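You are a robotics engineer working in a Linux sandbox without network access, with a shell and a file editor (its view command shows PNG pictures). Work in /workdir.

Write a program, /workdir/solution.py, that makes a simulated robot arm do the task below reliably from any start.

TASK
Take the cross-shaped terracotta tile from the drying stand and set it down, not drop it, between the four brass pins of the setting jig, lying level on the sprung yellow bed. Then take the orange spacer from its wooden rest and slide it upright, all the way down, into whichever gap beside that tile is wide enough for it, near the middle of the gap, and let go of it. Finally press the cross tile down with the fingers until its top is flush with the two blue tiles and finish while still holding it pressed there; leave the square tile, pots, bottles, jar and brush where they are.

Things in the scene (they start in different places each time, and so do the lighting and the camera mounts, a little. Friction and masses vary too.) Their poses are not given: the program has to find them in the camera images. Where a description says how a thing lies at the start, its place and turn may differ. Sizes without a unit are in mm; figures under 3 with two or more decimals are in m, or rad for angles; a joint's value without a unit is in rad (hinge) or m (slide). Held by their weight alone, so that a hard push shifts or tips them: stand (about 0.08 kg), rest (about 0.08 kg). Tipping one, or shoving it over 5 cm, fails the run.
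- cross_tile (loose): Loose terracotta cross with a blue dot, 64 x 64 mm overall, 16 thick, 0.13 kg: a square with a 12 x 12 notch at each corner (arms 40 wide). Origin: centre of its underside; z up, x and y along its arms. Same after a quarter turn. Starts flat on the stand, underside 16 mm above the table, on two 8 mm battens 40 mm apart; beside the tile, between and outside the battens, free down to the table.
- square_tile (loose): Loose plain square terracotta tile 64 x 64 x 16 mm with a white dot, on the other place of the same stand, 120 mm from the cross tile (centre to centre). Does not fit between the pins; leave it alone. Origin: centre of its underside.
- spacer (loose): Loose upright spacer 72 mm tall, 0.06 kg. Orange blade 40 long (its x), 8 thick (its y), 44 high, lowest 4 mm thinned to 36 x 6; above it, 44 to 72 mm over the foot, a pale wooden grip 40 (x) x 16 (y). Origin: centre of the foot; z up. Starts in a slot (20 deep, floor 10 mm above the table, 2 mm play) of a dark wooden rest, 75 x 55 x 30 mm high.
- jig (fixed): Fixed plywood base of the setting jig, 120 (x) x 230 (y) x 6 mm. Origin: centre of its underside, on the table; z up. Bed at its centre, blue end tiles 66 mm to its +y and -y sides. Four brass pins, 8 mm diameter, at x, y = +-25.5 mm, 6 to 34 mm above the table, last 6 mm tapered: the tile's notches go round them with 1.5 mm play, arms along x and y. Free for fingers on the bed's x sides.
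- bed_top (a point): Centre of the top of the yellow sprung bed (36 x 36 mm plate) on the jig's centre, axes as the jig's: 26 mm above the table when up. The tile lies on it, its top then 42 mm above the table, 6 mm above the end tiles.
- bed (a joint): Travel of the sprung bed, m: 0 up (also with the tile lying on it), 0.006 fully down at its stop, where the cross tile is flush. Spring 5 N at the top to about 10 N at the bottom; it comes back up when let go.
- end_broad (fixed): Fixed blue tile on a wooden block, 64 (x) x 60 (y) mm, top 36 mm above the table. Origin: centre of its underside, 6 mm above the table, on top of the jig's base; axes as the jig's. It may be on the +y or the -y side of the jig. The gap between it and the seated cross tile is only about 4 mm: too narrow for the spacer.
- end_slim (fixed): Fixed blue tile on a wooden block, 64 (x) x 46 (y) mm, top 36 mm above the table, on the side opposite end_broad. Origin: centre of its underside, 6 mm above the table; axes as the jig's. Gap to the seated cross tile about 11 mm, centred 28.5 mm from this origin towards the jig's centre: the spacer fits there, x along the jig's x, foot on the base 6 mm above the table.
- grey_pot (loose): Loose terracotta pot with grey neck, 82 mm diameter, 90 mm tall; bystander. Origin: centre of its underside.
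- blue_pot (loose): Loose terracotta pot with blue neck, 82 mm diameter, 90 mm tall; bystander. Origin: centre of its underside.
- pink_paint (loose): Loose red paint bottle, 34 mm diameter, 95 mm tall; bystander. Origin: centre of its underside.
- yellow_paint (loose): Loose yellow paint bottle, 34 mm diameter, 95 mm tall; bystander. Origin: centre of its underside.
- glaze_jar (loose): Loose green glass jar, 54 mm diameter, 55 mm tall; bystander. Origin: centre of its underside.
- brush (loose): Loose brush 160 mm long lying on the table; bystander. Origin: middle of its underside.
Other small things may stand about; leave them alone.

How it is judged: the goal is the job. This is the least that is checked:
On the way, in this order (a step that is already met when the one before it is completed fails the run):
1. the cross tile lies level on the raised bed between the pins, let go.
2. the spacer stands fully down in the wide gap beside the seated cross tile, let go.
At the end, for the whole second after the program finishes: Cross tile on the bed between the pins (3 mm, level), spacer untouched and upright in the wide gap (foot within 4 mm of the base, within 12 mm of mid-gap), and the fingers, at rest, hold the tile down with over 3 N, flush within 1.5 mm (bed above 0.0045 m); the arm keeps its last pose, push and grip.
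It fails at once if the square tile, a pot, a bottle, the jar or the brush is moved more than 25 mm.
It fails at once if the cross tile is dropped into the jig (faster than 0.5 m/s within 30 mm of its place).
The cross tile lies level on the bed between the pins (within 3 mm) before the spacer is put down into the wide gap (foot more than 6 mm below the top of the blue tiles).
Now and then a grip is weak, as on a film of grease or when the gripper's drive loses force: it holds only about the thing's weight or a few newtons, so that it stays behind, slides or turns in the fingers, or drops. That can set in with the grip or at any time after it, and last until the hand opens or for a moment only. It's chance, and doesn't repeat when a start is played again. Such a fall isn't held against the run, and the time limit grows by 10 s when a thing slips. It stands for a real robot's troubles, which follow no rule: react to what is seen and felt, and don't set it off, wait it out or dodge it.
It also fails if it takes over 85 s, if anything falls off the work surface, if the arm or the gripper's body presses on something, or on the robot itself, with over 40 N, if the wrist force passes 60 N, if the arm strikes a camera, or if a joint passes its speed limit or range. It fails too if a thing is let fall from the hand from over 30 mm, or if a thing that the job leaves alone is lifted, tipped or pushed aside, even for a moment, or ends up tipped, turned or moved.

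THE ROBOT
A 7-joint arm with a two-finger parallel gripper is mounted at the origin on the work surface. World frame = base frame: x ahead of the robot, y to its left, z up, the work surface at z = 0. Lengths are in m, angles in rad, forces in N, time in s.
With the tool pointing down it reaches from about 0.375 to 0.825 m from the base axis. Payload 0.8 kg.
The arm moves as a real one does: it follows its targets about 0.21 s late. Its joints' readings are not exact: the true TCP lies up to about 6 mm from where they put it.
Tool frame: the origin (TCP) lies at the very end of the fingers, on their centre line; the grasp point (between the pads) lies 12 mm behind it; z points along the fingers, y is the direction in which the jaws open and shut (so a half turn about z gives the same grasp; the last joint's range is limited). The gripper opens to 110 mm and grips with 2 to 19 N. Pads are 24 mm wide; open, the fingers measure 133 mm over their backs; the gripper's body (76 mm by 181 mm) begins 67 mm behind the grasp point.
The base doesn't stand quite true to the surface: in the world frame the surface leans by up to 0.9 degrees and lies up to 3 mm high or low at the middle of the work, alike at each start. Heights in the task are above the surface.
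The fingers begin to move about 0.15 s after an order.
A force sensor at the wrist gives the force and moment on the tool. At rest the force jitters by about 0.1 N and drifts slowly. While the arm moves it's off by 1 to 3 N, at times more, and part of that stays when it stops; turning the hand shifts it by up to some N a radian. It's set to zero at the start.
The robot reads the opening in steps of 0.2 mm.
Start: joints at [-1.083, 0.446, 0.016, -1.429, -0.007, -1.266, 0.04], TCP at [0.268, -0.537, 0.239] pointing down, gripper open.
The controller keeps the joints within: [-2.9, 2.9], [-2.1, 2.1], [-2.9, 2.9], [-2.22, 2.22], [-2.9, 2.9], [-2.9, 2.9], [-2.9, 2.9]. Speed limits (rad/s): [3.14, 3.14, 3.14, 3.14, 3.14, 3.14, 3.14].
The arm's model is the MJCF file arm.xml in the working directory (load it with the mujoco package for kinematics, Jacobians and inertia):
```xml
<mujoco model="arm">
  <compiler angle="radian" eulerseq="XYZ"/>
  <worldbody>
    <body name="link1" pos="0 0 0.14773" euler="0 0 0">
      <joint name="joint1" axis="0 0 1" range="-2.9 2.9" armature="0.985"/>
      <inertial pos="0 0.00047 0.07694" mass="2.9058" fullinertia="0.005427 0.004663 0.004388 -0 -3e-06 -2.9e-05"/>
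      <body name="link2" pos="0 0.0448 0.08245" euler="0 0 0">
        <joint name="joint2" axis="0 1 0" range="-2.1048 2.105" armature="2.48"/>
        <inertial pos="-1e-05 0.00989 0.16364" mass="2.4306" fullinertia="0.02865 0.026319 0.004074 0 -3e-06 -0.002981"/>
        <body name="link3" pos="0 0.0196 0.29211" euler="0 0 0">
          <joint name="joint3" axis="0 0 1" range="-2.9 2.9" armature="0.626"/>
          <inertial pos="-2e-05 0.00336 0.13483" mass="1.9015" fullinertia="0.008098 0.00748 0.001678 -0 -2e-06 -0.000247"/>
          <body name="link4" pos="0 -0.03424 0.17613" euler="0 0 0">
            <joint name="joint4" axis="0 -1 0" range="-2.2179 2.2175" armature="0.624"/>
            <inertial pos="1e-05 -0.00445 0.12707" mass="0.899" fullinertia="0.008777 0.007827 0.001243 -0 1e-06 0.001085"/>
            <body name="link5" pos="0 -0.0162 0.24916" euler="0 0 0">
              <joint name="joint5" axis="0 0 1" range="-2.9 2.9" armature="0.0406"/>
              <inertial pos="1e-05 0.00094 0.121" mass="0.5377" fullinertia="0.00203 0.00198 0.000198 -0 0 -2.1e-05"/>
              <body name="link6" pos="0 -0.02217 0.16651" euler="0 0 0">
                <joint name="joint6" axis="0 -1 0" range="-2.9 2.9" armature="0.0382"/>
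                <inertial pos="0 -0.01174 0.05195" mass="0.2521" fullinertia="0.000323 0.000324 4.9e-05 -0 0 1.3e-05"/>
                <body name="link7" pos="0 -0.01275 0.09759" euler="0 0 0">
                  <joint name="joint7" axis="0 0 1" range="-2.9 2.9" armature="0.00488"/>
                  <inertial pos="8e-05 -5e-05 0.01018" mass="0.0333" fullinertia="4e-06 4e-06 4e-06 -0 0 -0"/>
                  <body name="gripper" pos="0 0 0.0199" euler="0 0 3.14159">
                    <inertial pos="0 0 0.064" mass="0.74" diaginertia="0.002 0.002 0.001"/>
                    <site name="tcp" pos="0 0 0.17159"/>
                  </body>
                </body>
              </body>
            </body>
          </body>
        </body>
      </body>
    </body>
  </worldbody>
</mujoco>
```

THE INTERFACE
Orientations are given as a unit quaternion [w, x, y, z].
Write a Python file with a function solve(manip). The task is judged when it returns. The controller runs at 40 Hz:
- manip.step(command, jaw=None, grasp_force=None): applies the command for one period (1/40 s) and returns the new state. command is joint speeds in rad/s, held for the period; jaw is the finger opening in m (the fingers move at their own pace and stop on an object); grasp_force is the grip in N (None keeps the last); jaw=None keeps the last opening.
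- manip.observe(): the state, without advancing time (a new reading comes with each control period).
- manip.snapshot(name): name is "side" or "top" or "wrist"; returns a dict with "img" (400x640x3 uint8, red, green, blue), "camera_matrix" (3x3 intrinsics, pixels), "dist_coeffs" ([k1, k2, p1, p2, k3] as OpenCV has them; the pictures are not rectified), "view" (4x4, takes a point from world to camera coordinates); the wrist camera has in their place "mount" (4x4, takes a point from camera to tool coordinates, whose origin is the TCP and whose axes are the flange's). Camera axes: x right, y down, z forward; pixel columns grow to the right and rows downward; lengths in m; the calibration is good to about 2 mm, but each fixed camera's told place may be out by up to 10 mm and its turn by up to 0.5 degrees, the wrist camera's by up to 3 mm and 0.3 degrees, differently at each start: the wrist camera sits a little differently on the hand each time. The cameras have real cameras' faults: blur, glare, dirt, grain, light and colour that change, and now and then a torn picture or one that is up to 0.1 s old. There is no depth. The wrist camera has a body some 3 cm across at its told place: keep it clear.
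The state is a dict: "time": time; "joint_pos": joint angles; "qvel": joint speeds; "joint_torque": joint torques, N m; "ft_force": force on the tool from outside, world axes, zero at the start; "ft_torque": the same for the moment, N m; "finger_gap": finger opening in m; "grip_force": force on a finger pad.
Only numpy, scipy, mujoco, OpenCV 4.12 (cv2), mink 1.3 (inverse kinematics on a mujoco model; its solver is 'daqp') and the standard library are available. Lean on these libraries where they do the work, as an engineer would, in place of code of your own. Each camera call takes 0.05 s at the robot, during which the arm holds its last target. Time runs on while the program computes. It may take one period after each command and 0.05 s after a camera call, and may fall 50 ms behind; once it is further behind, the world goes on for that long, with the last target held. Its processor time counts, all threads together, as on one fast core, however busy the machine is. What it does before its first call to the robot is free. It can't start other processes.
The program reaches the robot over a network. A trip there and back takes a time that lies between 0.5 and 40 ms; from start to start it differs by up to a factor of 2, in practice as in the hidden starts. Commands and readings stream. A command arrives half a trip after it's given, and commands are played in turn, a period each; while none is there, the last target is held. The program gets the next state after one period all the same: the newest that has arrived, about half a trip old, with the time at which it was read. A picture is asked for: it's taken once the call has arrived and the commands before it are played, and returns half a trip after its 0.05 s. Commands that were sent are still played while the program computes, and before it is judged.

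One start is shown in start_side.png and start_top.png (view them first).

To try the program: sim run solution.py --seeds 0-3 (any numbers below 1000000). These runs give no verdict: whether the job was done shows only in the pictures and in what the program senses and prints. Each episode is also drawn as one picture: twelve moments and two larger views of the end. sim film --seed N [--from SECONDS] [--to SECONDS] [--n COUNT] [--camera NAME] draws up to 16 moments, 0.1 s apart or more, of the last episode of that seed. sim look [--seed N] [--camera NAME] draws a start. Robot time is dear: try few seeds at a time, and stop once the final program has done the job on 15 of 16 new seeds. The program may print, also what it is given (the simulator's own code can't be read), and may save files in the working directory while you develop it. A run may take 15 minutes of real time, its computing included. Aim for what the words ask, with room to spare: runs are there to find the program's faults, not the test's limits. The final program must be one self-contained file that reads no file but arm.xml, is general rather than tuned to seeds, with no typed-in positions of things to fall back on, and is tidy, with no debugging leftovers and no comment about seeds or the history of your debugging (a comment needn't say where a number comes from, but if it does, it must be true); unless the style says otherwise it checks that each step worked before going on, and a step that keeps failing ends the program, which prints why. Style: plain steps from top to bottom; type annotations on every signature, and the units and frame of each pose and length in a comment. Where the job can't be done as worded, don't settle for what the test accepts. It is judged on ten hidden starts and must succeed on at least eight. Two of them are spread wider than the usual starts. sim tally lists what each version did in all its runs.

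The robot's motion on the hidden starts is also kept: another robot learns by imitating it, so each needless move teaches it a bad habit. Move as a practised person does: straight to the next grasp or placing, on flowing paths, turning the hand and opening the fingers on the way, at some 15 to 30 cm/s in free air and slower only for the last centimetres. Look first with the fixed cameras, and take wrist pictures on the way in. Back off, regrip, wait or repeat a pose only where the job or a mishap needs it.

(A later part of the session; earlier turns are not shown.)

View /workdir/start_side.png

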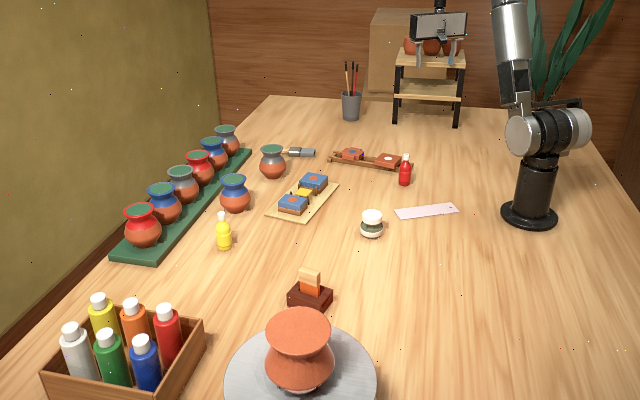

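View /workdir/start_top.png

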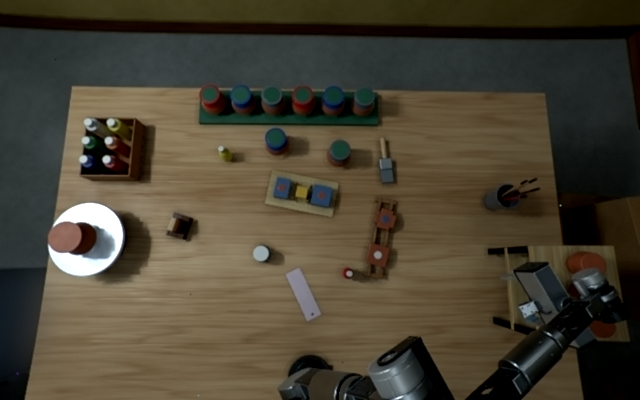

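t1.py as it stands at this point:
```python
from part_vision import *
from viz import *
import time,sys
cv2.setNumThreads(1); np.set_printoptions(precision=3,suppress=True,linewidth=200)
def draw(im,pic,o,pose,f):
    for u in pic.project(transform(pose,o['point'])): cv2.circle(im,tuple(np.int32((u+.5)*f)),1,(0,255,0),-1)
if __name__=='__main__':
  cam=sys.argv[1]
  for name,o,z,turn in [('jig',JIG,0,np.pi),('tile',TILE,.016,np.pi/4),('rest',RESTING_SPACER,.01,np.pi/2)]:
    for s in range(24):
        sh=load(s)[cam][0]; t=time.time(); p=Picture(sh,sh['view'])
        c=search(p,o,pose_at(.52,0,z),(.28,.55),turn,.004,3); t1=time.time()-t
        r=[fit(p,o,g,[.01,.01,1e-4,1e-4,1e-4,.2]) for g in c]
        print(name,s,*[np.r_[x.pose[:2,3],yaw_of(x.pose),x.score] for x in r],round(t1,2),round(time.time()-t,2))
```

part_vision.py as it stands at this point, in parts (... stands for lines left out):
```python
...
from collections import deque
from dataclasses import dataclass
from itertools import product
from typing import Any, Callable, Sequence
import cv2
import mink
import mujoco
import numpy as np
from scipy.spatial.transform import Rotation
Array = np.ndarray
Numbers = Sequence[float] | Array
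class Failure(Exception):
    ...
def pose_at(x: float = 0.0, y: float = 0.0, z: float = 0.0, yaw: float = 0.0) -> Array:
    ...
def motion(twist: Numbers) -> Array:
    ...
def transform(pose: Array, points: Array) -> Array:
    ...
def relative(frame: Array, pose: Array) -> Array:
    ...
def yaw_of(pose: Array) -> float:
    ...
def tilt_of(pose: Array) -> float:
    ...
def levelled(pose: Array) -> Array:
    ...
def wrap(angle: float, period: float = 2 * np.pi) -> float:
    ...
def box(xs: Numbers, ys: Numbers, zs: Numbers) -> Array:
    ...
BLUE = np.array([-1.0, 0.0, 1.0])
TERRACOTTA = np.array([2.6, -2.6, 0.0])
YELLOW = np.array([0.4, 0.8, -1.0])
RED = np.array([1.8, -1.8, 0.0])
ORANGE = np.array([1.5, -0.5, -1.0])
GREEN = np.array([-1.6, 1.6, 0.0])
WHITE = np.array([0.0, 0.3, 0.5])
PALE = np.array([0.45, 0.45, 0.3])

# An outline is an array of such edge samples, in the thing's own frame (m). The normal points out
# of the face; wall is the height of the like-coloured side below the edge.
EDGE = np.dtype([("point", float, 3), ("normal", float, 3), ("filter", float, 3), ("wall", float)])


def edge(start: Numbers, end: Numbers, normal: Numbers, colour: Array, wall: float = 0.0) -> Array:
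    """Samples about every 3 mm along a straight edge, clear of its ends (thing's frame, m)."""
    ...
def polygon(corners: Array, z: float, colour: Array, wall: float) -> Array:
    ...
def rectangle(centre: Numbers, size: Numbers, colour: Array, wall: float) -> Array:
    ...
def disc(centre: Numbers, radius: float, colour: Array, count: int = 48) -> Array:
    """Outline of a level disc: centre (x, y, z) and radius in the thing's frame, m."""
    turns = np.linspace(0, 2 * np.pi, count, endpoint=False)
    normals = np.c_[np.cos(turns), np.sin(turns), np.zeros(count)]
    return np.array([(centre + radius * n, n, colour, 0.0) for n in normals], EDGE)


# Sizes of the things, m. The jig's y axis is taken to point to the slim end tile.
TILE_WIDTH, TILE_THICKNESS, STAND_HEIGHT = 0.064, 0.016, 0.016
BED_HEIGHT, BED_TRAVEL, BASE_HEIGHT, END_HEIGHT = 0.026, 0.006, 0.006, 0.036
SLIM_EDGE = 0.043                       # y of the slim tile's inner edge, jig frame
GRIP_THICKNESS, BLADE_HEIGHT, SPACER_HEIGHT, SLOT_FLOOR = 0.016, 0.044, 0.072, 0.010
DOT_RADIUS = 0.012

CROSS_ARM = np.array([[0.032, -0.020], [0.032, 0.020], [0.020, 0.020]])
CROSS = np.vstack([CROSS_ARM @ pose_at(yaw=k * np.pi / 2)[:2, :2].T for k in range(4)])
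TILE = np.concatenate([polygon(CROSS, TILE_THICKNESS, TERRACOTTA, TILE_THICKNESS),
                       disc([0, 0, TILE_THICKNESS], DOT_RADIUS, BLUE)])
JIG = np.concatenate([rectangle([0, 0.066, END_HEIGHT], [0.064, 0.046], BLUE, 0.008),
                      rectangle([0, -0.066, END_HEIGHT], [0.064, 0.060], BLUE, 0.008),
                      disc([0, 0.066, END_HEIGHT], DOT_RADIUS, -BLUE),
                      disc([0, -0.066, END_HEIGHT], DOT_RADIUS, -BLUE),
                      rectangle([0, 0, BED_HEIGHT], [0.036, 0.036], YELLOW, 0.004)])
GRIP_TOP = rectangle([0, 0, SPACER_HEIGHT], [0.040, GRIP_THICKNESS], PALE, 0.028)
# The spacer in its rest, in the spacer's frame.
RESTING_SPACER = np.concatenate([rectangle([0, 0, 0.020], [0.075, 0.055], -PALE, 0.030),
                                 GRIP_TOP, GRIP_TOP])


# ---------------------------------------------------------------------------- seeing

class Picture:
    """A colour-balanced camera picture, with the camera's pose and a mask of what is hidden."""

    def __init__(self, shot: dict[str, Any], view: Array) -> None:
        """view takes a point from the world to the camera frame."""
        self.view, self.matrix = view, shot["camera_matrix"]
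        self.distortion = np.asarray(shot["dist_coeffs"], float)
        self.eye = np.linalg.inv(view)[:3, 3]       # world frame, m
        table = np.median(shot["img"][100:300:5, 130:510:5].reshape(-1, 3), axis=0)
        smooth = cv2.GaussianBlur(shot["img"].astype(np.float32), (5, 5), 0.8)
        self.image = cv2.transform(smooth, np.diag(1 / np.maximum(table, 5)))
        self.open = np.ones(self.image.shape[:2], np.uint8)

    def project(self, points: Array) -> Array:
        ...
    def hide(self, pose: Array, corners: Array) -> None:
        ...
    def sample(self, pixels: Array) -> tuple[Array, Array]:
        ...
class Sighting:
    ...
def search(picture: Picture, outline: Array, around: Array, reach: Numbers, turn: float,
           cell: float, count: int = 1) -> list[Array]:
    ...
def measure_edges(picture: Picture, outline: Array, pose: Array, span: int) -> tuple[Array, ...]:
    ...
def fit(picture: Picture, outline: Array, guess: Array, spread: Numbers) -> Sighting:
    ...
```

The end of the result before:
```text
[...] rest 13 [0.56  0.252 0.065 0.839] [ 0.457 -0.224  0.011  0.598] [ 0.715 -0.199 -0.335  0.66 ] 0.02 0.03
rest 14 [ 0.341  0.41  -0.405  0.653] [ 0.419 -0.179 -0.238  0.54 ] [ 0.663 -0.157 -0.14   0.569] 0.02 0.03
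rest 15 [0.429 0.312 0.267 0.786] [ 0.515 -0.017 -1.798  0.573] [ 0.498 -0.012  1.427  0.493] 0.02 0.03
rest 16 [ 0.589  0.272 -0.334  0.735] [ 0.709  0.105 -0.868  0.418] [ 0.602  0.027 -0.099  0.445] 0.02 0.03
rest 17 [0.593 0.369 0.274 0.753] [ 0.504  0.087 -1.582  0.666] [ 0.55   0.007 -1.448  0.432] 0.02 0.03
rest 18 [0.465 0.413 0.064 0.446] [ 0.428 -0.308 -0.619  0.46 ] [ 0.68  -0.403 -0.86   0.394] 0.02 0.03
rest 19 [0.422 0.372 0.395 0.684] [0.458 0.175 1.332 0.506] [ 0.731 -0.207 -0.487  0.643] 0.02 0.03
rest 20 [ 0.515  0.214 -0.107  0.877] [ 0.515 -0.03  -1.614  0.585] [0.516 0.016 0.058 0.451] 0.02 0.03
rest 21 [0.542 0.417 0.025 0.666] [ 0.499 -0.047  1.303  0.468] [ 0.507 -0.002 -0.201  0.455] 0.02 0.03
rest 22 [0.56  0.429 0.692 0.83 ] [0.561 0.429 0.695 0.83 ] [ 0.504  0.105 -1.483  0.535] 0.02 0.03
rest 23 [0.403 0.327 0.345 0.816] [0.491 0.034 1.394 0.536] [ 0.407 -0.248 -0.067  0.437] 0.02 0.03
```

```bash
cd /workdir; cat > t2.py <<'E'
from t1 import *
import glob
for k,f in enumerate(sorted(glob.glob('data/p1_*'))):
    log,pics,top=pickle.load(open(f,'rb')); ims=[]
    for sh in pics:
        T=sh['T']; p=Picture(sh,np.linalg.inv(T@sh['mount'])); p.open[303:]=0
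        g=sh['gap']/2
        for s in (1,-1): p.hide(T,np.vstack([box([-.013,.013],[s*(g-.001),s*(g+.009)],[0.001]),box([-.015,.015],[s*(g-.001),s*(g+.016)],[-.03,-.08])])); p.hide(T,box([-.02,.02],[s*g,s*(g+.06)],[-.075,-.1]))
        o,z,turn={'jig':(JIG,0,np.pi),'tile':(TILE,.016,np.pi/4),'rest':(RESTING_SPACER,.01,np.pi/2)}[sh['tag']]
        t=time.time(); c=search(p,o,pose_at(*T[:2,3],z),(.03,.03),turn,.002)[0]; t1=time.time()
        r=fit(p,o,c,[.01,.01,.005,.01,.01,.2]); print(sh['tag'],r.pose[:3,3]*1e3,np.degrees([yaw_of(c),yaw_of(r.pose),tilt_of(r.pose)]),round(r.score,2),round(t1-t,3),round(time.time()-t1,3))
        e,a,m,st=measure_edges(p,o,r.pose,3)
        for fl in np.unique(np.c_[e['filter'],e['wall']],axis=0):
            i=(np.c_[e['filter'],e['wall']]==fl).all(1); P=transform(r.pose,e['point'][i]); n=e['normal'][i]@r.pose[:3,:3].T
            cin=np.median(p.sample(p.project(P-.004*n)[None])[0][0],0); cout=np.median(p.sample(p.project(P+.004*n)[None])[0][0],0)
            print('    ',fl,i.sum(),'miss',np.median(m[i]).round(2),m[i].std().round(2),cin,cout)
        im=sh['img'].copy(); im[p.open==0]//=2
        im=cv2.resize(cv2.convertScaleAbs(im,alpha=1.5),None,fx=3,fy=3,interpolation=cv2.INTER_CUBIC); draw(im,p,e,r.pose,3); ims.append(im[330:960,660:1260])
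    mont(ims,4,f'm{k}.png',.8)
E
python t2.py
```

View /workdir/pics/m1.png

```text
tile [ 379.558 -388.751   16.165] [-22.5   -26.903   0.215] 0.82 0.006 0.004
     [-1.  0.  1.  0.] 48 miss -0.26 0.14 [0.4   0.705 1.434] [1.028 0.733 0.777]
     [ 2.6   -2.6    0.     0.016] 54 miss 0.3 0.86 [1.041 0.74  0.75 ] [0.692 0.631 0.588]
tile [ 379.298 -388.841   15.456] [-22.5   -26.673   0.289] 0.84 0.005 0.004
     [-1.  0.  1.  0.] 48 miss -0.12 0.22 [0.358 0.735 1.545] [1.036 0.765 0.767]
     [ 2.6   -2.6    0.     0.016] 54 miss 0.15 1.19 [1.035 0.755 0.724] [0.696 0.649 0.603]
jig [594.064  -5.042   3.721] [-4.557 -3.675  0.275] 0.97 0.052 0.004
     [-1.     0.     1.     0.008] 126 miss -0.07 0.21 [0.502 0.901 1.607] [0.705 0.713 0.711]
     [ 0.4    0.8   -1.     0.004] 44 miss 0.48 0.61 [1.486 1.652 0.958] [0.543 0.498 0.23 ]
     [ 1. -0. -1.  0.] 96 miss 0.38 0.23 [1.194 0.881 0.856] [0.567 0.905 1.608]
jig [593.795  -5.514   2.97 ] [-4.557 -3.743  0.723] 0.82 0.052 0.005
     [-1.     0.     1.     0.008] 104 miss -0.14 0.59 [0.513 0.954 1.677] [0.681 0.622 0.478]
     [ 0.4    0.8   -1.     0.004] 44 miss 0.8 0.79 [1.671 1.775 0.967] [0.556 0.466 0.129]
     [ 1. -0. -1.  0.] 94 miss 0.8 0.54 [1.264 0.845 0.706] [0.545 0.867 1.503]
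rest [517.947 262.795  17.076] [-25.    -20.869   0.384] 0.78 0.008 0.004
     [-0.45 -0.45 -0.3   0.03] 58 miss 0.06 1.58 [0.306 0.157 0.037] [0.821 0.807 0.788]
     [0.45  0.45  0.3   0.028] 50 miss 0.13 0.64 [1.168 1.197 1.271] [0.297 0.132 0.015]
rest [518.645 262.317  16.225] [-25.    -20.967   0.486] 0.74 0.008 0.003
     [-0.45 -0.45 -0.3   0.03] 51 miss 0.04 0.97 [0.284 0.138 0.023] [0.738 0.722 0.644]
     [0.45  0.45  0.3   0.028] 36 miss 0.26 1.78 [0.939 0.972 0.988] [0.23  0.074 0.014]
jig [596.648  -5.3     3.301] [-2.278 -3.398  0.33 ] 0.89 0.052 0.004
     [-1.     0.     1.     0.008] 141 miss 0.13 0.48 [0.469 0.847 1.635] [0.639 0.614 0.632]
     [ 0.4    0.8   -1.     0.004] 44 miss 1.08 0.58 [1.469 1.598 0.874] [0.644 0.552 0.241]
     [ 1. -0. -1.  0.] 96 miss 0.43 0.33 [1.166 0.789 0.759] [0.53  0.843 1.616]
jig [596.949  -5.527   3.072] [-2.278 -3.432  0.219] 0.76 0.049 0.005
     [-1.     0.     1.     0.008] 140 miss 0.11 0.49 [0.469 0.878 1.647] [0.7   0.697 0.698]
     [ 0.4    0.8   -1.     0.004] 36 miss 1.0 0.57 [1.524 1.661 0.874] [0.435 0.355 0.112]
     [ 1. -0. -1.  0.] 96 miss 0.57 0.57 [1.213 0.825 0.728] [0.529 0.877 1.649]
tile [ 544.633 -300.293   17.218] [-5.625 -9.272  0.231] 0.74 0.005 0.004
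     [-1.  0.  1.  0.] 48 miss -0.17 0.22 [0.44  0.695 1.314] [0.941 0.721 0.801]
     [ 2.6   -2.6    0.     0.016] 54 miss 0.9 1.06 [0.952 0.727 0.768] [0.72  0.672 0.641]
tile [ 544.274 -300.657   16.707] [ -5.625 -10.111   0.346] 0.75 0.004 0.004
     [-1.  0.  1.  0.] 48 miss -0.14 0.27 [0.43  0.716 1.347] [0.96  0.757 0.836]
     [ 2.6   -2.6    0.     0.016] 53 miss 0.77 1.23 [0.961 0.762 0.788] [0.726 0.642 0.607]
jig [508.514 -27.923   2.069] [ -9.114 -10.543   0.734] 0.81 0.052 0.005
     [-1.     0.     1.     0.008] 126 miss -0.25 1.18 [0.468 0.737 1.329] [1.042 1.173 1.313]
     [ 0.4    0.8   -1.     0.004] 44 miss 0.39 0.62 [1.251 1.407 0.902] [0.595 0.613 0.506]
     [ 1. -0. -1.  0.] 96 miss 0.43 0.24 [0.984 0.747 0.818] [0.505 0.731 1.323]
jig [507.947 -28.447   0.62 ] [ -9.114 -10.385   0.774] 0.74 0.052 0.005
     [-1.     0.     1.     0.008] 104 miss -0.35 0.52 [0.416 0.703 1.338] [0.91  1.002 1.079]
     [ 0.4    0.8   -1.     0.004] 44 miss 0.64 0.92 [1.244 1.389 0.915] [0.509 0.482 0.364]
     [ 1. -0. -1.  0.] 93 miss 0.82 0.48 [1.    0.741 0.742] [0.508 0.768 1.403]
rest [496.016 244.648  13.048] [-25.    -25.015   0.58 ] 0.83 0.008 0.004
     [-0.45 -0.45 -0.3   0.03] 53 miss 0.07 0.81 [0.461 0.396 0.42 ] [0.976 0.99  1.032]
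     [0.45  0.45  0.3   0.028] 16 miss -0.27 1.23 [1.173 1.212 1.303] [0.51  0.485 0.59 ]
rest [496.845 243.53   14.275] [-25.    -25.117   0.033] 0.75 0.008 0.004
     [-0.45 -0.45 -0.3   0.03] 47 miss 0.04 1.33 [0.445 0.383 0.416] [0.995 1.014 1.013]
     [0.45  0.45  0.3   0.028] 4 miss -0.21 3.71 [1.044 1.062 1.065] [1.168 1.229 1.284]
jig [504.242 -28.52    1.412] [ -9.114 -10.484   0.581] 0.9 0.048 0.005
     [-1.     0.     1.     0.008] 137 miss -0.06 0.66 [0.567 0.802 1.328] [0.626 0.662 0.72 ]
     [ 0.4    0.8   -1.     0.004] 44 miss 0.32 0.83 [1.218 1.343 0.876] [0.547 0.54  0.381]
     [ 1. -0. -1.  0.] 96 miss 0.39 0.32 [0.944 0.679 0.726] [0.626 0.803 1.373]
jig [504.591 -28.929   1.76 ] [ -9.114 -10.381   0.72 ] 0.83 0.052 0.005
     [-1.     0.     1.     0.008] 135 miss -0.19 0.76 [0.46  0.709 1.293] [0.656 0.671 0.716]
     [ 0.4    0.8   -1.     0.004] 31 miss 0.62 0.86 [1.211 1.303 0.803] [0.478 0.467 0.346]
     [ 1. -0. -1.  0.] 96 miss 0.67 0.39 [0.947 0.658 0.66 ] [0.504 0.687 1.265]
```

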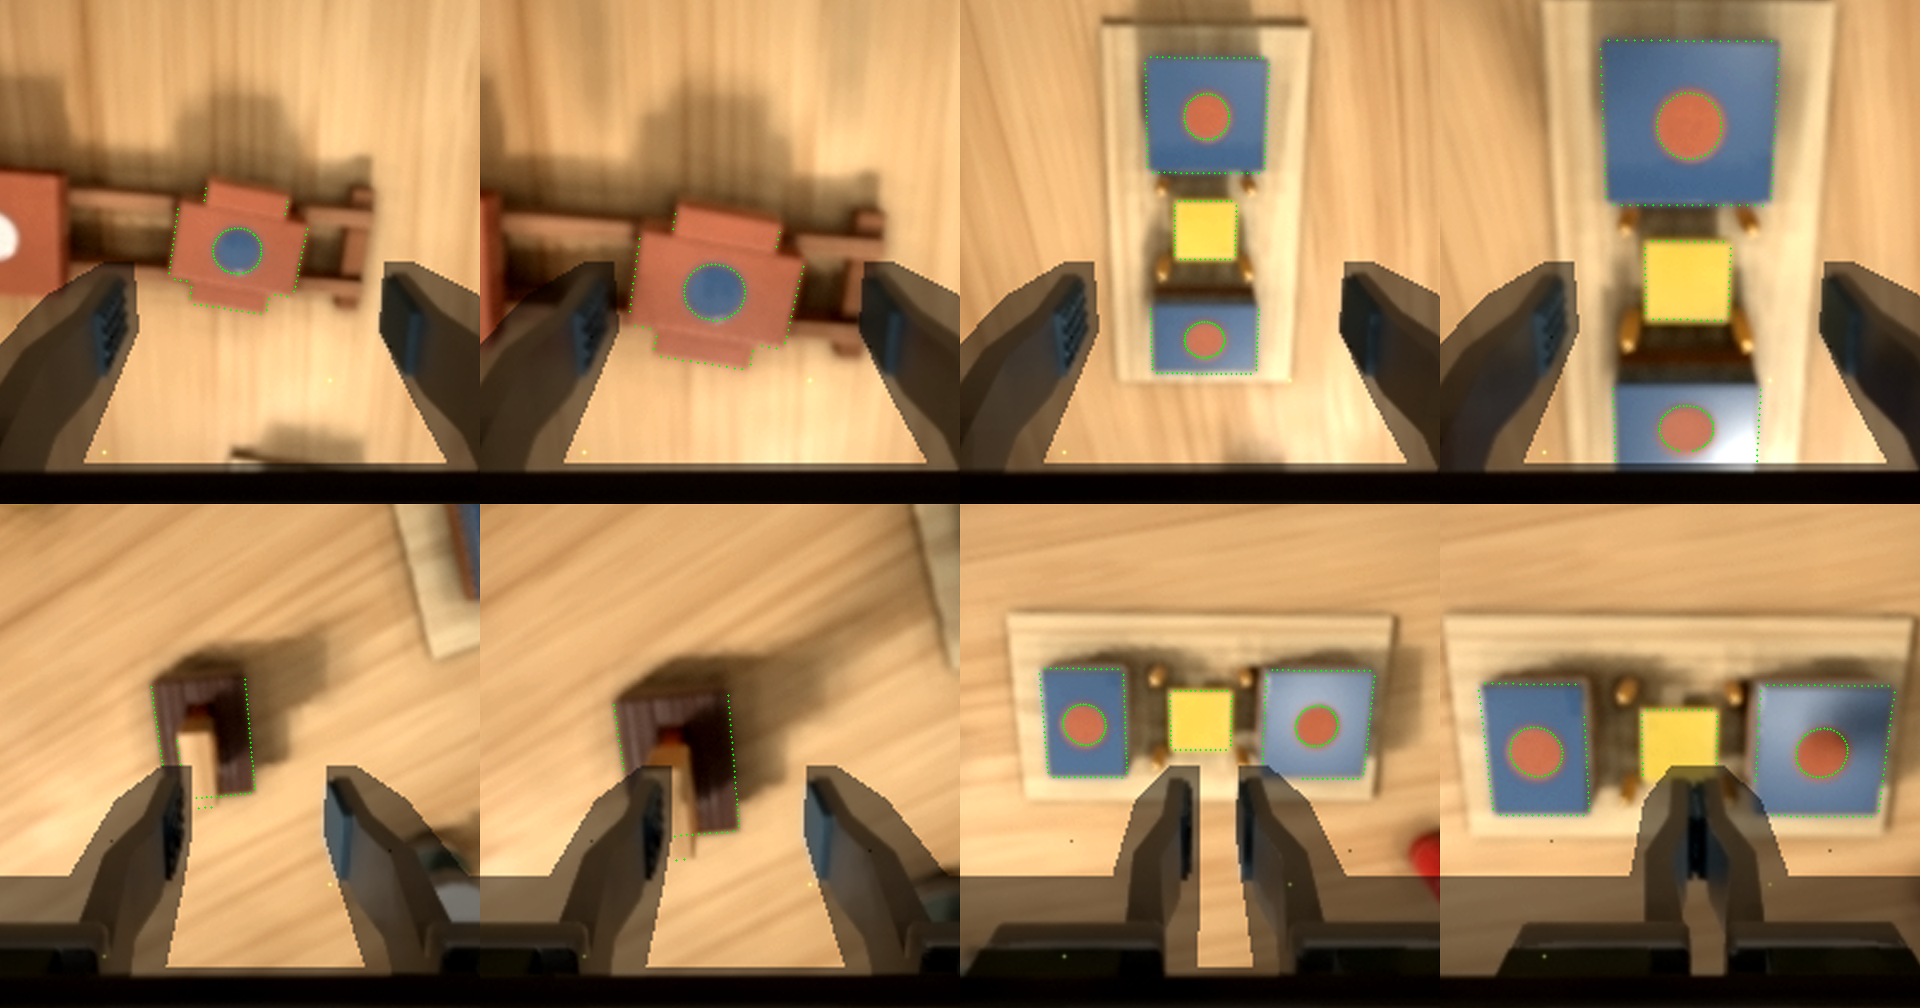

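```bash
cd /workdir; cat > t3.py <<'E'
from t1 import *
import glob
ims=[]
for k,f in enumerate(sorted(glob.glob('data/p1_*'))):
    log,pics,top=pickle.load(open(f,'rb'))
    for sh in [pics[1],pics[3],pics[6]]:
      for gam in (1,2.2):
        T=sh['T']; s2=dict(sh); s2['img']=255*(sh['img']/255.)**gam; p=Picture(s2,np.linalg.inv(T@sh['mount'])); p.open[303:]=0
        o,z,turn={'jig':(JIG,0,np.pi),'tile':(TILE,.016,np.pi/4)}[sh['tag']]
        c=search(p,o,pose_at(*T[:2,3],z),(.03,.03),turn,.002)[0]
        r=fit(p,o,c,[.01,.01,.005,.01,.01,.2]); print(gam,sh['tag'],r.pose[:3,3]*1e3,np.degrees([yaw_of(c),yaw_of(r.pose),tilt_of(r.pose)]),round(r.score,2))
        e,a,m,st=measure_edges(p,o,r.pose,3)
        i=e['wall']>0; e2=e[i]; key=np.c_[e2['normal'][:,:2],(e2['normal']*e2['point']).sum(1)*1e3].round(1)
        print('   dot',np.median(m[~i]).round(2),' '.join(f"{u[0]:.0f},{u[1]:.0f},{u[2]:.0f}:{np.median(m[i][(key==u).all(1)]):.1f}" for u in np.unique(key,axis=0)))
      if sh['tag']=='tile':
        im=cv2.resize(cv2.convertScaleAbs(sh['img'],alpha=1.5),None,fx=8,fy=8,interpolation=cv2.INTER_CUBIC); draw(im,p,o,r.pose,8); ims.append(im[170*8:280*8,265*8:375*8])
mont(ims,2,'m0.png')
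E
python t3.py
```

View /workdir/pics/m0.png

```text
1 tile [ 379.304 -388.779   15.342] [-22.5   -26.683   0.283] 0.81
   dot -0.11 -1,0,20:1.1 -1,-0,32:0.9 0,1,20:-0.5 0,1,32:-0.3 1,-0,20:1.2 1,-0,32:1.0
2.2 tile [ 379.673 -387.81    13.469] [-22.5   -26.77    0.188] 1.0
   dot 0.1 -1,0,20:0.2 -1,-0,32:-0.3 0,1,20:-0.2 0,1,32:0.0 1,-0,20:0.2 1,-0,32:-0.1
1 jig [593.795  -5.514   2.97 ] [-4.557 -3.743  0.723] 0.82
   dot 0.8 -1,-0,18:0.6 -1,-0,32:-0.3 0,-1,18:0.9 0,-1,96:-0.0 0,1,-36:0.0 0,1,18:1.8 1,-0,18:-0.1 1,-0,32:-0.1
2.2 jig [593.971  -5.051   1.904] [-4.557 -3.391  0.698] 0.82
   dot 0.51 -1,-0,18:0.0 -1,-0,32:-0.2 0,-1,18:-0.0 0,-1,96:-0.0 0,1,-36:-0.9 0,1,18:0.1 1,-0,18:-0.1 1,-0,32:-0.1
1 jig [596.672  -5.294   3.289] [-2.278 -3.401  0.328] 0.86
   dot 0.42 -1,-0,18:1.9 -1,-0,32:0.0 0,-1,-43:0.3 0,-1,18:1.2 0,-1,96:-0.2 0,1,-36:1.1 0,1,18:1.0 0,1,89:-0.0 1,-0,18:0.4 1,-0,32:0.3
2.2 jig [596.754  -4.654   2.599] [-2.278 -3.36   0.767] 0.92
   dot 0.54 -1,-0,18:-0.1 -1,-0,32:-0.4 0,-1,-43:-0.5 0,-1,18:0.1 0,-1,96:-0.3 0,1,-36:0.0 0,1,18:-0.4 0,1,89:-0.0 1,-0,18:-0.1 1,-0,32:0.0
1 tile [ 544.302 -300.746   16.87 ] [ -5.625 -10.131   0.36 ] 0.75
   dot -0.1 -1,0,20:1.4 -1,-0,32:2.0 0,1,20:-0.4 0,1,32:-0.3 1,-0,20:0.8 1,-0,32:1.1
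2.2 tile [ 544.178 -299.855   15.821] [ -5.625 -10.582   0.285] 1.0
   dot 0.03 -1,0,20:0.1 -1,-0,32:-0.2 0,1,20:-0.0 0,1,32:0.1 1,-0,20:0.4 1,-0,32:-0.2
1 jig [507.947 -28.447   0.62 ] [ -9.114 -10.385   0.774] 0.74
   dot 0.82 -1,-0,18:0.5 -1,-0,32:-0.6 0,-1,18:0.8 0,-1,96:0.1 0,1,-36:0.1 0,1,18:-0.1 1,-0,18:0.5 1,-0,32:-0.7
2.2 jig [508.264 -28.203   0.72 ] [ -9.114 -10.934   0.791] 0.65
   dot 0.89 -1,-0,18:0.3 -1,-0,32:-0.7 0,-1,18:-0.0 0,-1,96:-0.3 0,1,-36:-0.7 0,1,18:-0.1 1,-0,18:-0.4 1,-0,32:0.9
1 jig [504.33  -28.514   1.268] [ -9.114 -10.487   0.659] 0.88
   dot 0.36 -1,-0,18:0.3 -1,-0,32:-0.7 0,-1,-43:0.2 0,-1,18:0.9 0,-1,96:-0.1 0,1,-36:0.7 0,1,18:-1.0 0,1,89:0.8 1,-0,18:0.8 1,-0,32:-0.1
2.2 jig [503.529 -27.71    1.241] [ -9.114 -10.514   0.999] 0.77
   dot 0.57 -1,-0,18:-0.1 -1,-0,32:-0.3 0,-1,-43:-0.0 0,-1,18:-0.1 0,-1,96:-0.2 0,1,-36:-0.1 0,1,18:-0.7 0,1,89:1.3 1,-0,18:0.2 1,-0,32:-0.3
```

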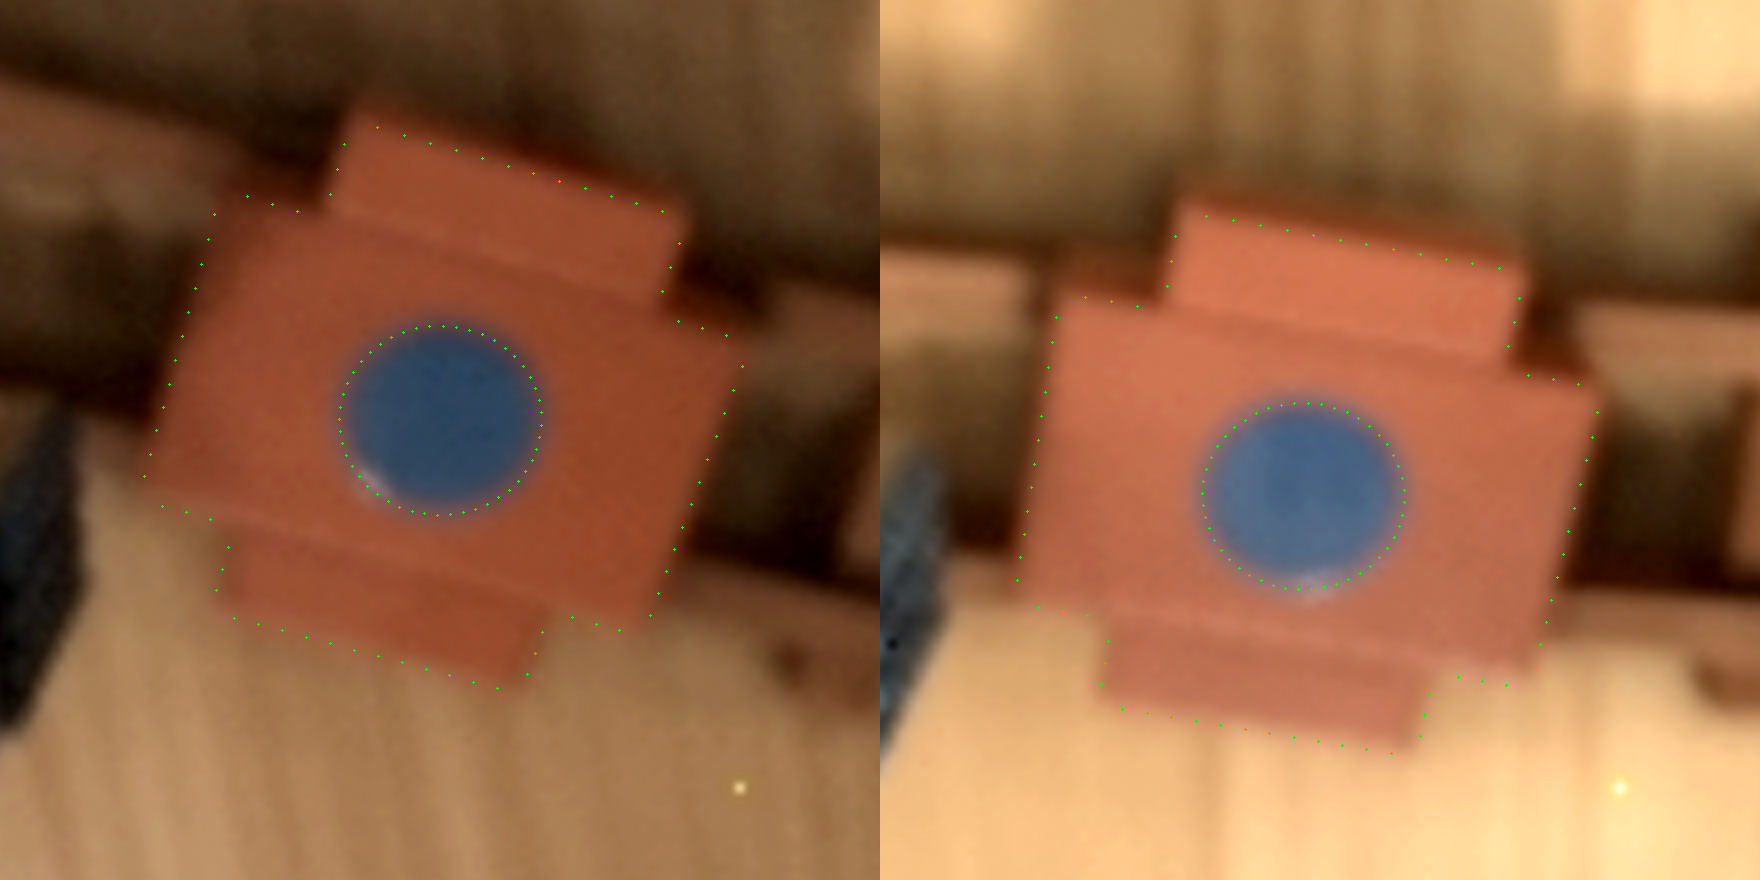

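```bash
cd /workdir; python - <<'E'
s=open('part_vision.py').read()
s=s.replace('''        table = np.median(shot["img"][100:300:5, 130:510:5].reshape(-1, 3), axis=0)
        smooth = cv2.GaussianBlur(shot["img"].astype(np.float32), (5, 5), 0.8)
        self.image = cv2.transform(smooth, np.diag(1 / np.maximum(table, 5)))
''','''        light = cv2.LUT(shot["img"], LINEAR_LIGHT)
        table = np.median(light[100:300:5, 130:510:5].reshape(-1, 3), axis=0)
        self.image = cv2.transform(cv2.GaussianBlur(light, (5, 5), 0.7), np.diag(1 / (table + 1e-3)))
''')
s=s.replace('''class Picture:''','''LINEAR_LIGHT = np.float32((np.arange(256) / 255) ** 2.2)


class Picture:''')
a=s.index('BLUE = np'); b=s.index('# An outline is')
s=s[:a]+'''BLUE = np.array([-0.6, 0.0, 0.6])
BLUE_DOT = np.array([-1.0, -0.7, 0.35])       # falls where a dot is white instead
TERRACOTTA = np.array([2.0, -2.0, 0.0])
YELLOW = np.array([0.3, 0.4, -0.6])
DARK = np.array([-0.3, -0.4, -0.4])
PALE = np.array([0.5, 0.5, 0.0])

'''+s[b:]
s=s.replace('DOT_RADIUS = 0.012\n','').replace('TILE_THICKNESS], DOT_RADIUS, BLUE)','TILE_THICKNESS], 0.012, BLUE_DOT)').replace('DOT_RADIUS','0.0126').replace('-PALE','DARK')
open('part_vision.py','w').write(s)
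E
python t1.py top; python t2.py | grep -v '^ '
```

```text
jig 0 [ 0.524  0.012 -0.263  0.724] [0.503 0.013 0.053 0.442] [ 0.543  0.002 -0.571  0.431] 0.11 0.12
jig 1 [ 0.435  0.073 -2.918  0.709] [0.414 0.064 0.545 0.459] [ 0.455  0.074 -0.097  0.401] 0.1 0.11
jig 2 [ 0.626  0.047 -0.203  0.664] [0.607 0.047 0.058 0.44 ] [ 0.644  0.038 -0.533  0.444] 0.09 0.11
jig 3 [0.524 0.086 0.046 0.685] [0.503 0.081 0.359 0.481] [ 0.555 -0.04  -2.672  0.422] 0.1 0.11
jig 4 [ 0.517 -0.028  3.062  0.568] [ 0.495 -0.029  0.245  0.464] [ 0.54  -0.037 -0.484  0.384] 0.1 0.12
jig 5 [ 0.591 -0.009 -0.052  0.846] [ 0.612 -0.015 -0.371  0.48 ] [ 0.521 -0.073  1.535  0.405] 0.11 0.12
jig 6 [ 0.612  0.089 -3.093  0.619] [0.593 0.091 2.908 0.397] [ 0.675  0.152 -1.63   0.283] 0.1 0.12
jig 7 [ 0.576  0.008 -0.137  0.594] [0.554 0.007 0.178 0.391] [ 0.593  0.002 -0.433  0.407] 0.11 0.12
jig 8 [ 0.432 -0.011 -2.98   0.584] [ 0.411 -0.011  2.971  0.463] [0.422 0.12  0.016 0.372] 0.1 0.11
jig 9 [ 0.473 -0.068 -3.112  0.61 ] [ 0.452 -0.066  2.872  0.43 ] [0.445 0.056 0.379 0.408] 0.11 0.12
jig 10 [ 0.508 -0.035  2.956  0.438] [ 0.485 -0.035  0.135  0.374] [ 0.464 -0.16   2.677  0.279] 0.1 0.12
jig 11 [0.544 0.008 2.911 0.697] [0.523 0.016 2.588 0.415] [ 0.563  0.007 -3.055  0.364] 0.1 0.11
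jig 12 [0.448 0.164 2.967 0.444] [0.424 0.164 0.143 0.509] [ 0.463  0.157 -0.465  0.427] 0.1 0.12
jig 13 [ 0.459  0.072 -0.117  0.681] [0.44  0.071 0.149 0.503] [ 0.45  -0.06   3.139  0.401] 0.1 0.11
jig 14 [0.619 0.043 0.189 0.676] [ 0.668  0.133 -1.214  0.428] [0.598 0.046 3.019 0.359] 0.1 0.11
jig 15 [ 0.516 -0.016  2.902  0.626] [ 0.497 -0.008  2.607  0.404] [ 0.535 -0.018 -3.062  0.424] 0.1 0.11
jig 16 [ 0.616 -0.021 -0.068  0.643] [ 0.593 -0.023  0.241  0.552] [ 0.635 -0.029 -0.397  0.432] 0.1 0.11
jig 17 [ 0.507  0.09  -3.03   0.668] [0.486 0.091 2.937 0.474] [ 0.51   0.219 -0.158  0.338] 0.1 0.11
jig 18 [ 0.656  0.057 -3.058  0.485] [0.633 0.055 0.4   0.469] [ 0.669 -0.071 -3.027  0.363] 0.09 0.1
jig 19 [0.46  0.178 2.963 0.583] [0.44  0.184 2.624 0.482] [ 0.483  0.307 -0.156  0.301] 0.1 0.12
jig 20 [ 0.517 -0.027 -3.141  0.692] [ 0.496 -0.025  2.845  0.439] [0.456 0.051 1.414 0.31 ] 0.11 0.12
jig 21 [ 0.502 -0.048 -0.201  0.613] [ 0.482 -0.038  2.616  0.461] [0.531 0.08  2.908 0.364] 0.1 0.11
jig 22 [0.474 0.015 0.059 0.547] [ 0.455  0.011 -2.772  0.4  ] [ 0.473  0.147 -0.046  0.368] 0.1 0.11
jig 23 [0.475 0.135 2.926 0.439] [0.743 0.033 0.429 0.338] [ 0.488  0.126 -0.496  0.383] 0.11 0.12
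tile 0 [ 0.489 -0.033 -0.016  0.359] [ 0.482 -0.195 -0.708  0.389] [ 0.295 -0.275 -0.037  0.385] 0.02 0.03
tile 1 [ 0.616 -0.221  0.508  0.856] [ 0.659 -0.207  0.572  0.467] [ 0.378 -0.13   0.214  0.346] 0.02 0.03
tile 2 [ 0.542 -0.376 -0.066  0.866] [ 0.705 -0.368 -0.129  0.416] [ 0.599  0.003 -0.511  0.399] 0.02 0.03
tile 3 [ 0.498 -0.175 -0.016  0.823] [ 0.541 -0.164  0.423  0.409] [ 0.416 -0.179  0.255  0.481] 0.02 0.03
tile 4 [ 0.585 -0.288 -0.159  0.686] [ 0.497  0.029 -0.095  0.387] [ 0.626 -0.279  0.252  0.527] 0.02 0.02
tile 5 [ 0.373 -0.384 -0.467  0.9  ] [ 0.522 -0.443  0.05   0.529] [ 0.644  0.267 -0.426  0.302] 0.01 0.02
tile 6 [ 0.388 -0.256 -0.325  0.917] [ 0.35  -0.224 -0.846  0.334] [ 0.541 -0.312 -0.144  0.512] 0.01 0.02
tile 7 [ 0.429 -0.329 -0.159  0.915] [ 0.591 -0.329 -0.148  0.546] [ 0.385 -0.317 -0.052  0.425] 0.02 0.02
tile 8 [ 0.378 -0.187  0.305  0.825] [ 0.539 -0.164  0.446  0.439] [ 0.484  0.342 -0.279  0.508] 0.01 0.02
tile 9 [ 0.51  -0.364 -0.474  0.765] [ 0.647  0.243 -0.27   0.456] [ 0.666 -0.321 -0.024  0.392] 0.01 0.02
tile 10 [ 0.536 -0.304 -0.906  0.851] [ 0.492  0.024 -0.204  0.421] [ 0.697 -0.306  0.11   0.56 ] 0.02 0.03
tile 11 [ 0.32  -0.295  0.493  0.727] [ 0.327 -0.164 -0.268  0.392] [ 0.357 -0.272  0.694  0.443] 0.02 0.02
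tile 12 [ 0.42  -0.347 -0.419  0.841] [ 0.7    0.248 -0.373  0.455] [0.435 0.215 0.033 0.364] 0.01 0.02
tile 13 [ 0.405 -0.217 -0.126  0.748] [ 0.444  0.132 -0.232  0.388] [ 0.57  -0.216  0.291  0.404] 0.02 0.03
tile 14 [ 0.489 -0.188 -0.222  0.834] [ 0.533 -0.188  0.133  0.561] [ 0.619  0.221 -0.486  0.241] 0.02 0.03
tile 15 [ 0.438 -0.405 -0.098  0.892] [ 0.63   0.196 -0.896  0.332] [ 0.602 -0.4    0.104  0.566] 0.02 0.03
tile 16 [ 0.488 -0.318 -0.174  0.773] [ 0.643 -0.371 -0.047  0.491] [ 0.449 -0.291 -0.297  0.507] 0.02 0.03
tile 17 [ 0.569 -0.368  0.027  0.857] [ 0.729 -0.366 -0.511  0.463] [ 0.525 -0.359  0.008  0.43 ] 0.02 0.03
tile 18 [ 0.39  -0.278 -0.503  0.842] [ 0.354 -0.253 -0.512  0.32 ] [ 0.53  -0.355 -0.261  0.442] 0.02 0.03
tile 19 [ 0.595 -0.257 -0.042  0.982] [ 0.638 -0.245  0.294  0.516] [ 0.433 -0.274  0.35   0.394] 0.02 0.03
tile 20 [ 0.34  -0.308 -0.309  0.683] [ 0.302 -0.285 -0.562  0.587] [ 0.42  -0.319 -0.223  0.415] 0.02 0.03
tile 21 [ 0.447 -0.334 -0.386  0.833] [ 0.298 -0.263 -0.4    0.55 ] [ 0.49  -0.338 -0.082  0.522] 0.02 0.03
tile 22 [ 0.538 -0.371  0.189  0.701] [ 0.375 -0.4   -0.17   0.323] [ 0.351 -0.174 -0.525  0.31 ] 0.02 0.03
tile 23 [ 0.352 -0.246 -0.216  0.883] [ 0.311 -0.231 -0.39   0.466] [0.714 0.201 0.06  0.372] 0.02 0.03
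rest 0 [0.523 0.014 1.295 0.518] [ 0.453 -0.031  1.211  0.489] [ 0.26   0.182 -1.547  0.573] 0.02 0.03
rest 1 [ 0.501  0.361 -0.664  0.696] [0.426 0.071 0.251 0.494] [ 0.362  0.141 -1.402  0.529] 0.02 0.03
rest 2 [ 0.658  0.187 -1.564  0.498] [ 0.559  0.355 -0.413  0.745] [0.62  0.05  1.339 0.518] 0.02 0.03
rest 3 [ 0.522  0.089 -1.479  0.409] [0.513 0.403 0.013 0.734] [ 0.666 -0.084 -0.151  0.319] 0.02 0.03
rest 4 [ 0.512 -0.023 -1.72   0.562] [ 0.456 -0.11  -1.642  0.432] [0.433 0.051 1.504 0.591] 0.02 0.03
rest 5 [ 0.517  0.259 -0.357  0.776] [ 0.588 -0.006 -1.594  0.692] [ 0.422  0.393 -1.589  0.49 ] 0.02 0.03
rest 6 [0.585 0.278 0.093 0.699] [0.608 0.087 1.572 0.603] [ 0.28   0.386 -1.585  0.603] 0.02 0.03
rest 7 [0.569 0.01  1.404 0.57 ] [0.406 0.433 0.152 0.714] [ 0.572  0.062 -1.627  0.652] 0.02 0.03
rest 8 [ 0.51   0.321 -0.136  0.827] [ 0.429 -0.013 -1.511  0.459] [0.367 0.06  1.616 0.468] 0.02 0.03
rest 9 [ 0.471 -0.071 -1.574  0.606] [ 0.412 -0.013  1.572  0.44 ] [ 0.419 -0.154  1.678  0.427] 0.02 0.03
rest 10 [ 0.498  0.237 -0.434  0.745] [ 0.504 -0.031  1.345  0.599] [0.506 0.019 1.449 0.583] 0.02 0.03
rest 11 [0.54  0.006 1.304 0.557] [ 0.695 -0.265 -0.266  0.453] [0.388 0.38  0.405 0.578] 0.02 0.03
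rest 12 [0.388 0.138 1.171 0.544] [ 0.379  0.077 -1.573  0.588] [ 0.363 -0.36  -1.333  0.506] 0.02 0.03
rest 13 [0.559 0.253 0.062 0.843] [ 0.714 -0.199 -0.32   0.592] [0.456 0.074 1.499 0.43 ] 0.02 0.03
rest 14 [ 0.341  0.41  -0.374  0.612] [ 0.667 -0.158 -0.187  0.45 ] [ 0.615  0.043 -1.426  0.662] 0.02 0.03
rest 15 [0.43  0.312 0.284 0.755] [ 0.515 -0.017  1.315  0.619] [ 0.498 -0.012  1.381  0.504] 0.02 0.03
rest 16 [ 0.611 -0.018 -1.528  0.691] [ 0.611 -0.022  1.38   0.62 ] [ 0.624  0.331 -1.595  0.641] 0.02 0.03
rest 17 [ 0.504  0.088 -1.521  0.639] [0.595 0.369 0.225 0.644] [0.444 0.168 1.674 0.488] 0.02 0.03
rest 18 [ 0.642  0.111 -1.373  0.533] [0.465 0.414 0.042 0.456] [ 0.68  -0.406 -0.964  0.359] 0.02 0.03
rest 19 [0.459 0.174 1.31  0.464] [0.422 0.372 0.404 0.611] [ 0.757 -0.222 -0.478  0.705] 0.02 0.03
rest 20 [ 0.515  0.214 -0.106  0.761] [ 0.515 -0.029 -1.654  0.576] [0.459 0.061 1.6   0.509] 0.02 0.03
rest 21 [ 0.498 -0.046  1.258  0.568] [0.516 0.102 1.577 0.677] [0.542 0.417 0.004 0.663] 0.02 0.03
rest 22 [0.561 0.43  0.698 0.71 ] [ 0.297  0.385 -1.589  0.416] [ 0.336  0.381 -1.567  0.385] 0.02 0.03
rest 23 [0.403 0.327 0.343 0.816] [0.492 0.036 1.423 0.592] [ 0.271  0.523 -1.509  0.771] 0.02 0.03
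tile [ 379.749 -387.746   13.136] [-22.5   -26.995   0.195] 1.0 0.005 0.004
tile [ 379.398 -388.327   14.072] [-22.5   -26.74    0.321] 1.0 0.005 0.004
jig [594.214  -4.174   2.047] [-4.557 -3.492  1.274] 0.98 0.052 0.005
jig [593.956  -5.067   1.995] [-4.557 -3.439  0.929] 0.88 0.058 0.006
rest [518.249 264.159  12.893] [-20.    -21.094   0.955] 0.65 0.009 0.004
rest [517.339 264.696  11.658] [-20.    -25.529   0.277] 0.43 0.009 0.004
jig [596.64   -4.786   2.543] [-2.278 -3.312  0.7  ] 0.98 0.051 0.005
jig [596.77   -4.982   2.621] [-4.557 -3.3    0.591] 0.95 0.059 0.006
tile [ 544.467 -299.665   15.558] [ -5.625 -10.908   0.237] 0.97 0.005 0.004
tile [ 544.208 -300.435   16.339] [ -5.625 -10.662   0.359] 1.0 0.005 0.004
jig [507.972 -28.061   2.411] [ -9.114 -10.742   0.559] 0.72 0.055 0.006
jig [508.084 -28.192   0.816] [ -9.114 -10.645   1.226] 0.76 0.056 0.005
rest [496.687 243.754  16.793] [-25.    -25.094   0.787] 0.73 0.009 0.004
rest [497.24  242.861  17.092] [-25.    -24.884   0.068] 0.58 0.009 0.004
jig [503.448 -28.059   0.973] [ -9.114 -10.46    0.71 ] 0.83 0.049 0.005
jig [503.733 -28.53    3.476] [ -9.114 -10.136   0.449] 0.85 0.049 0.005
```

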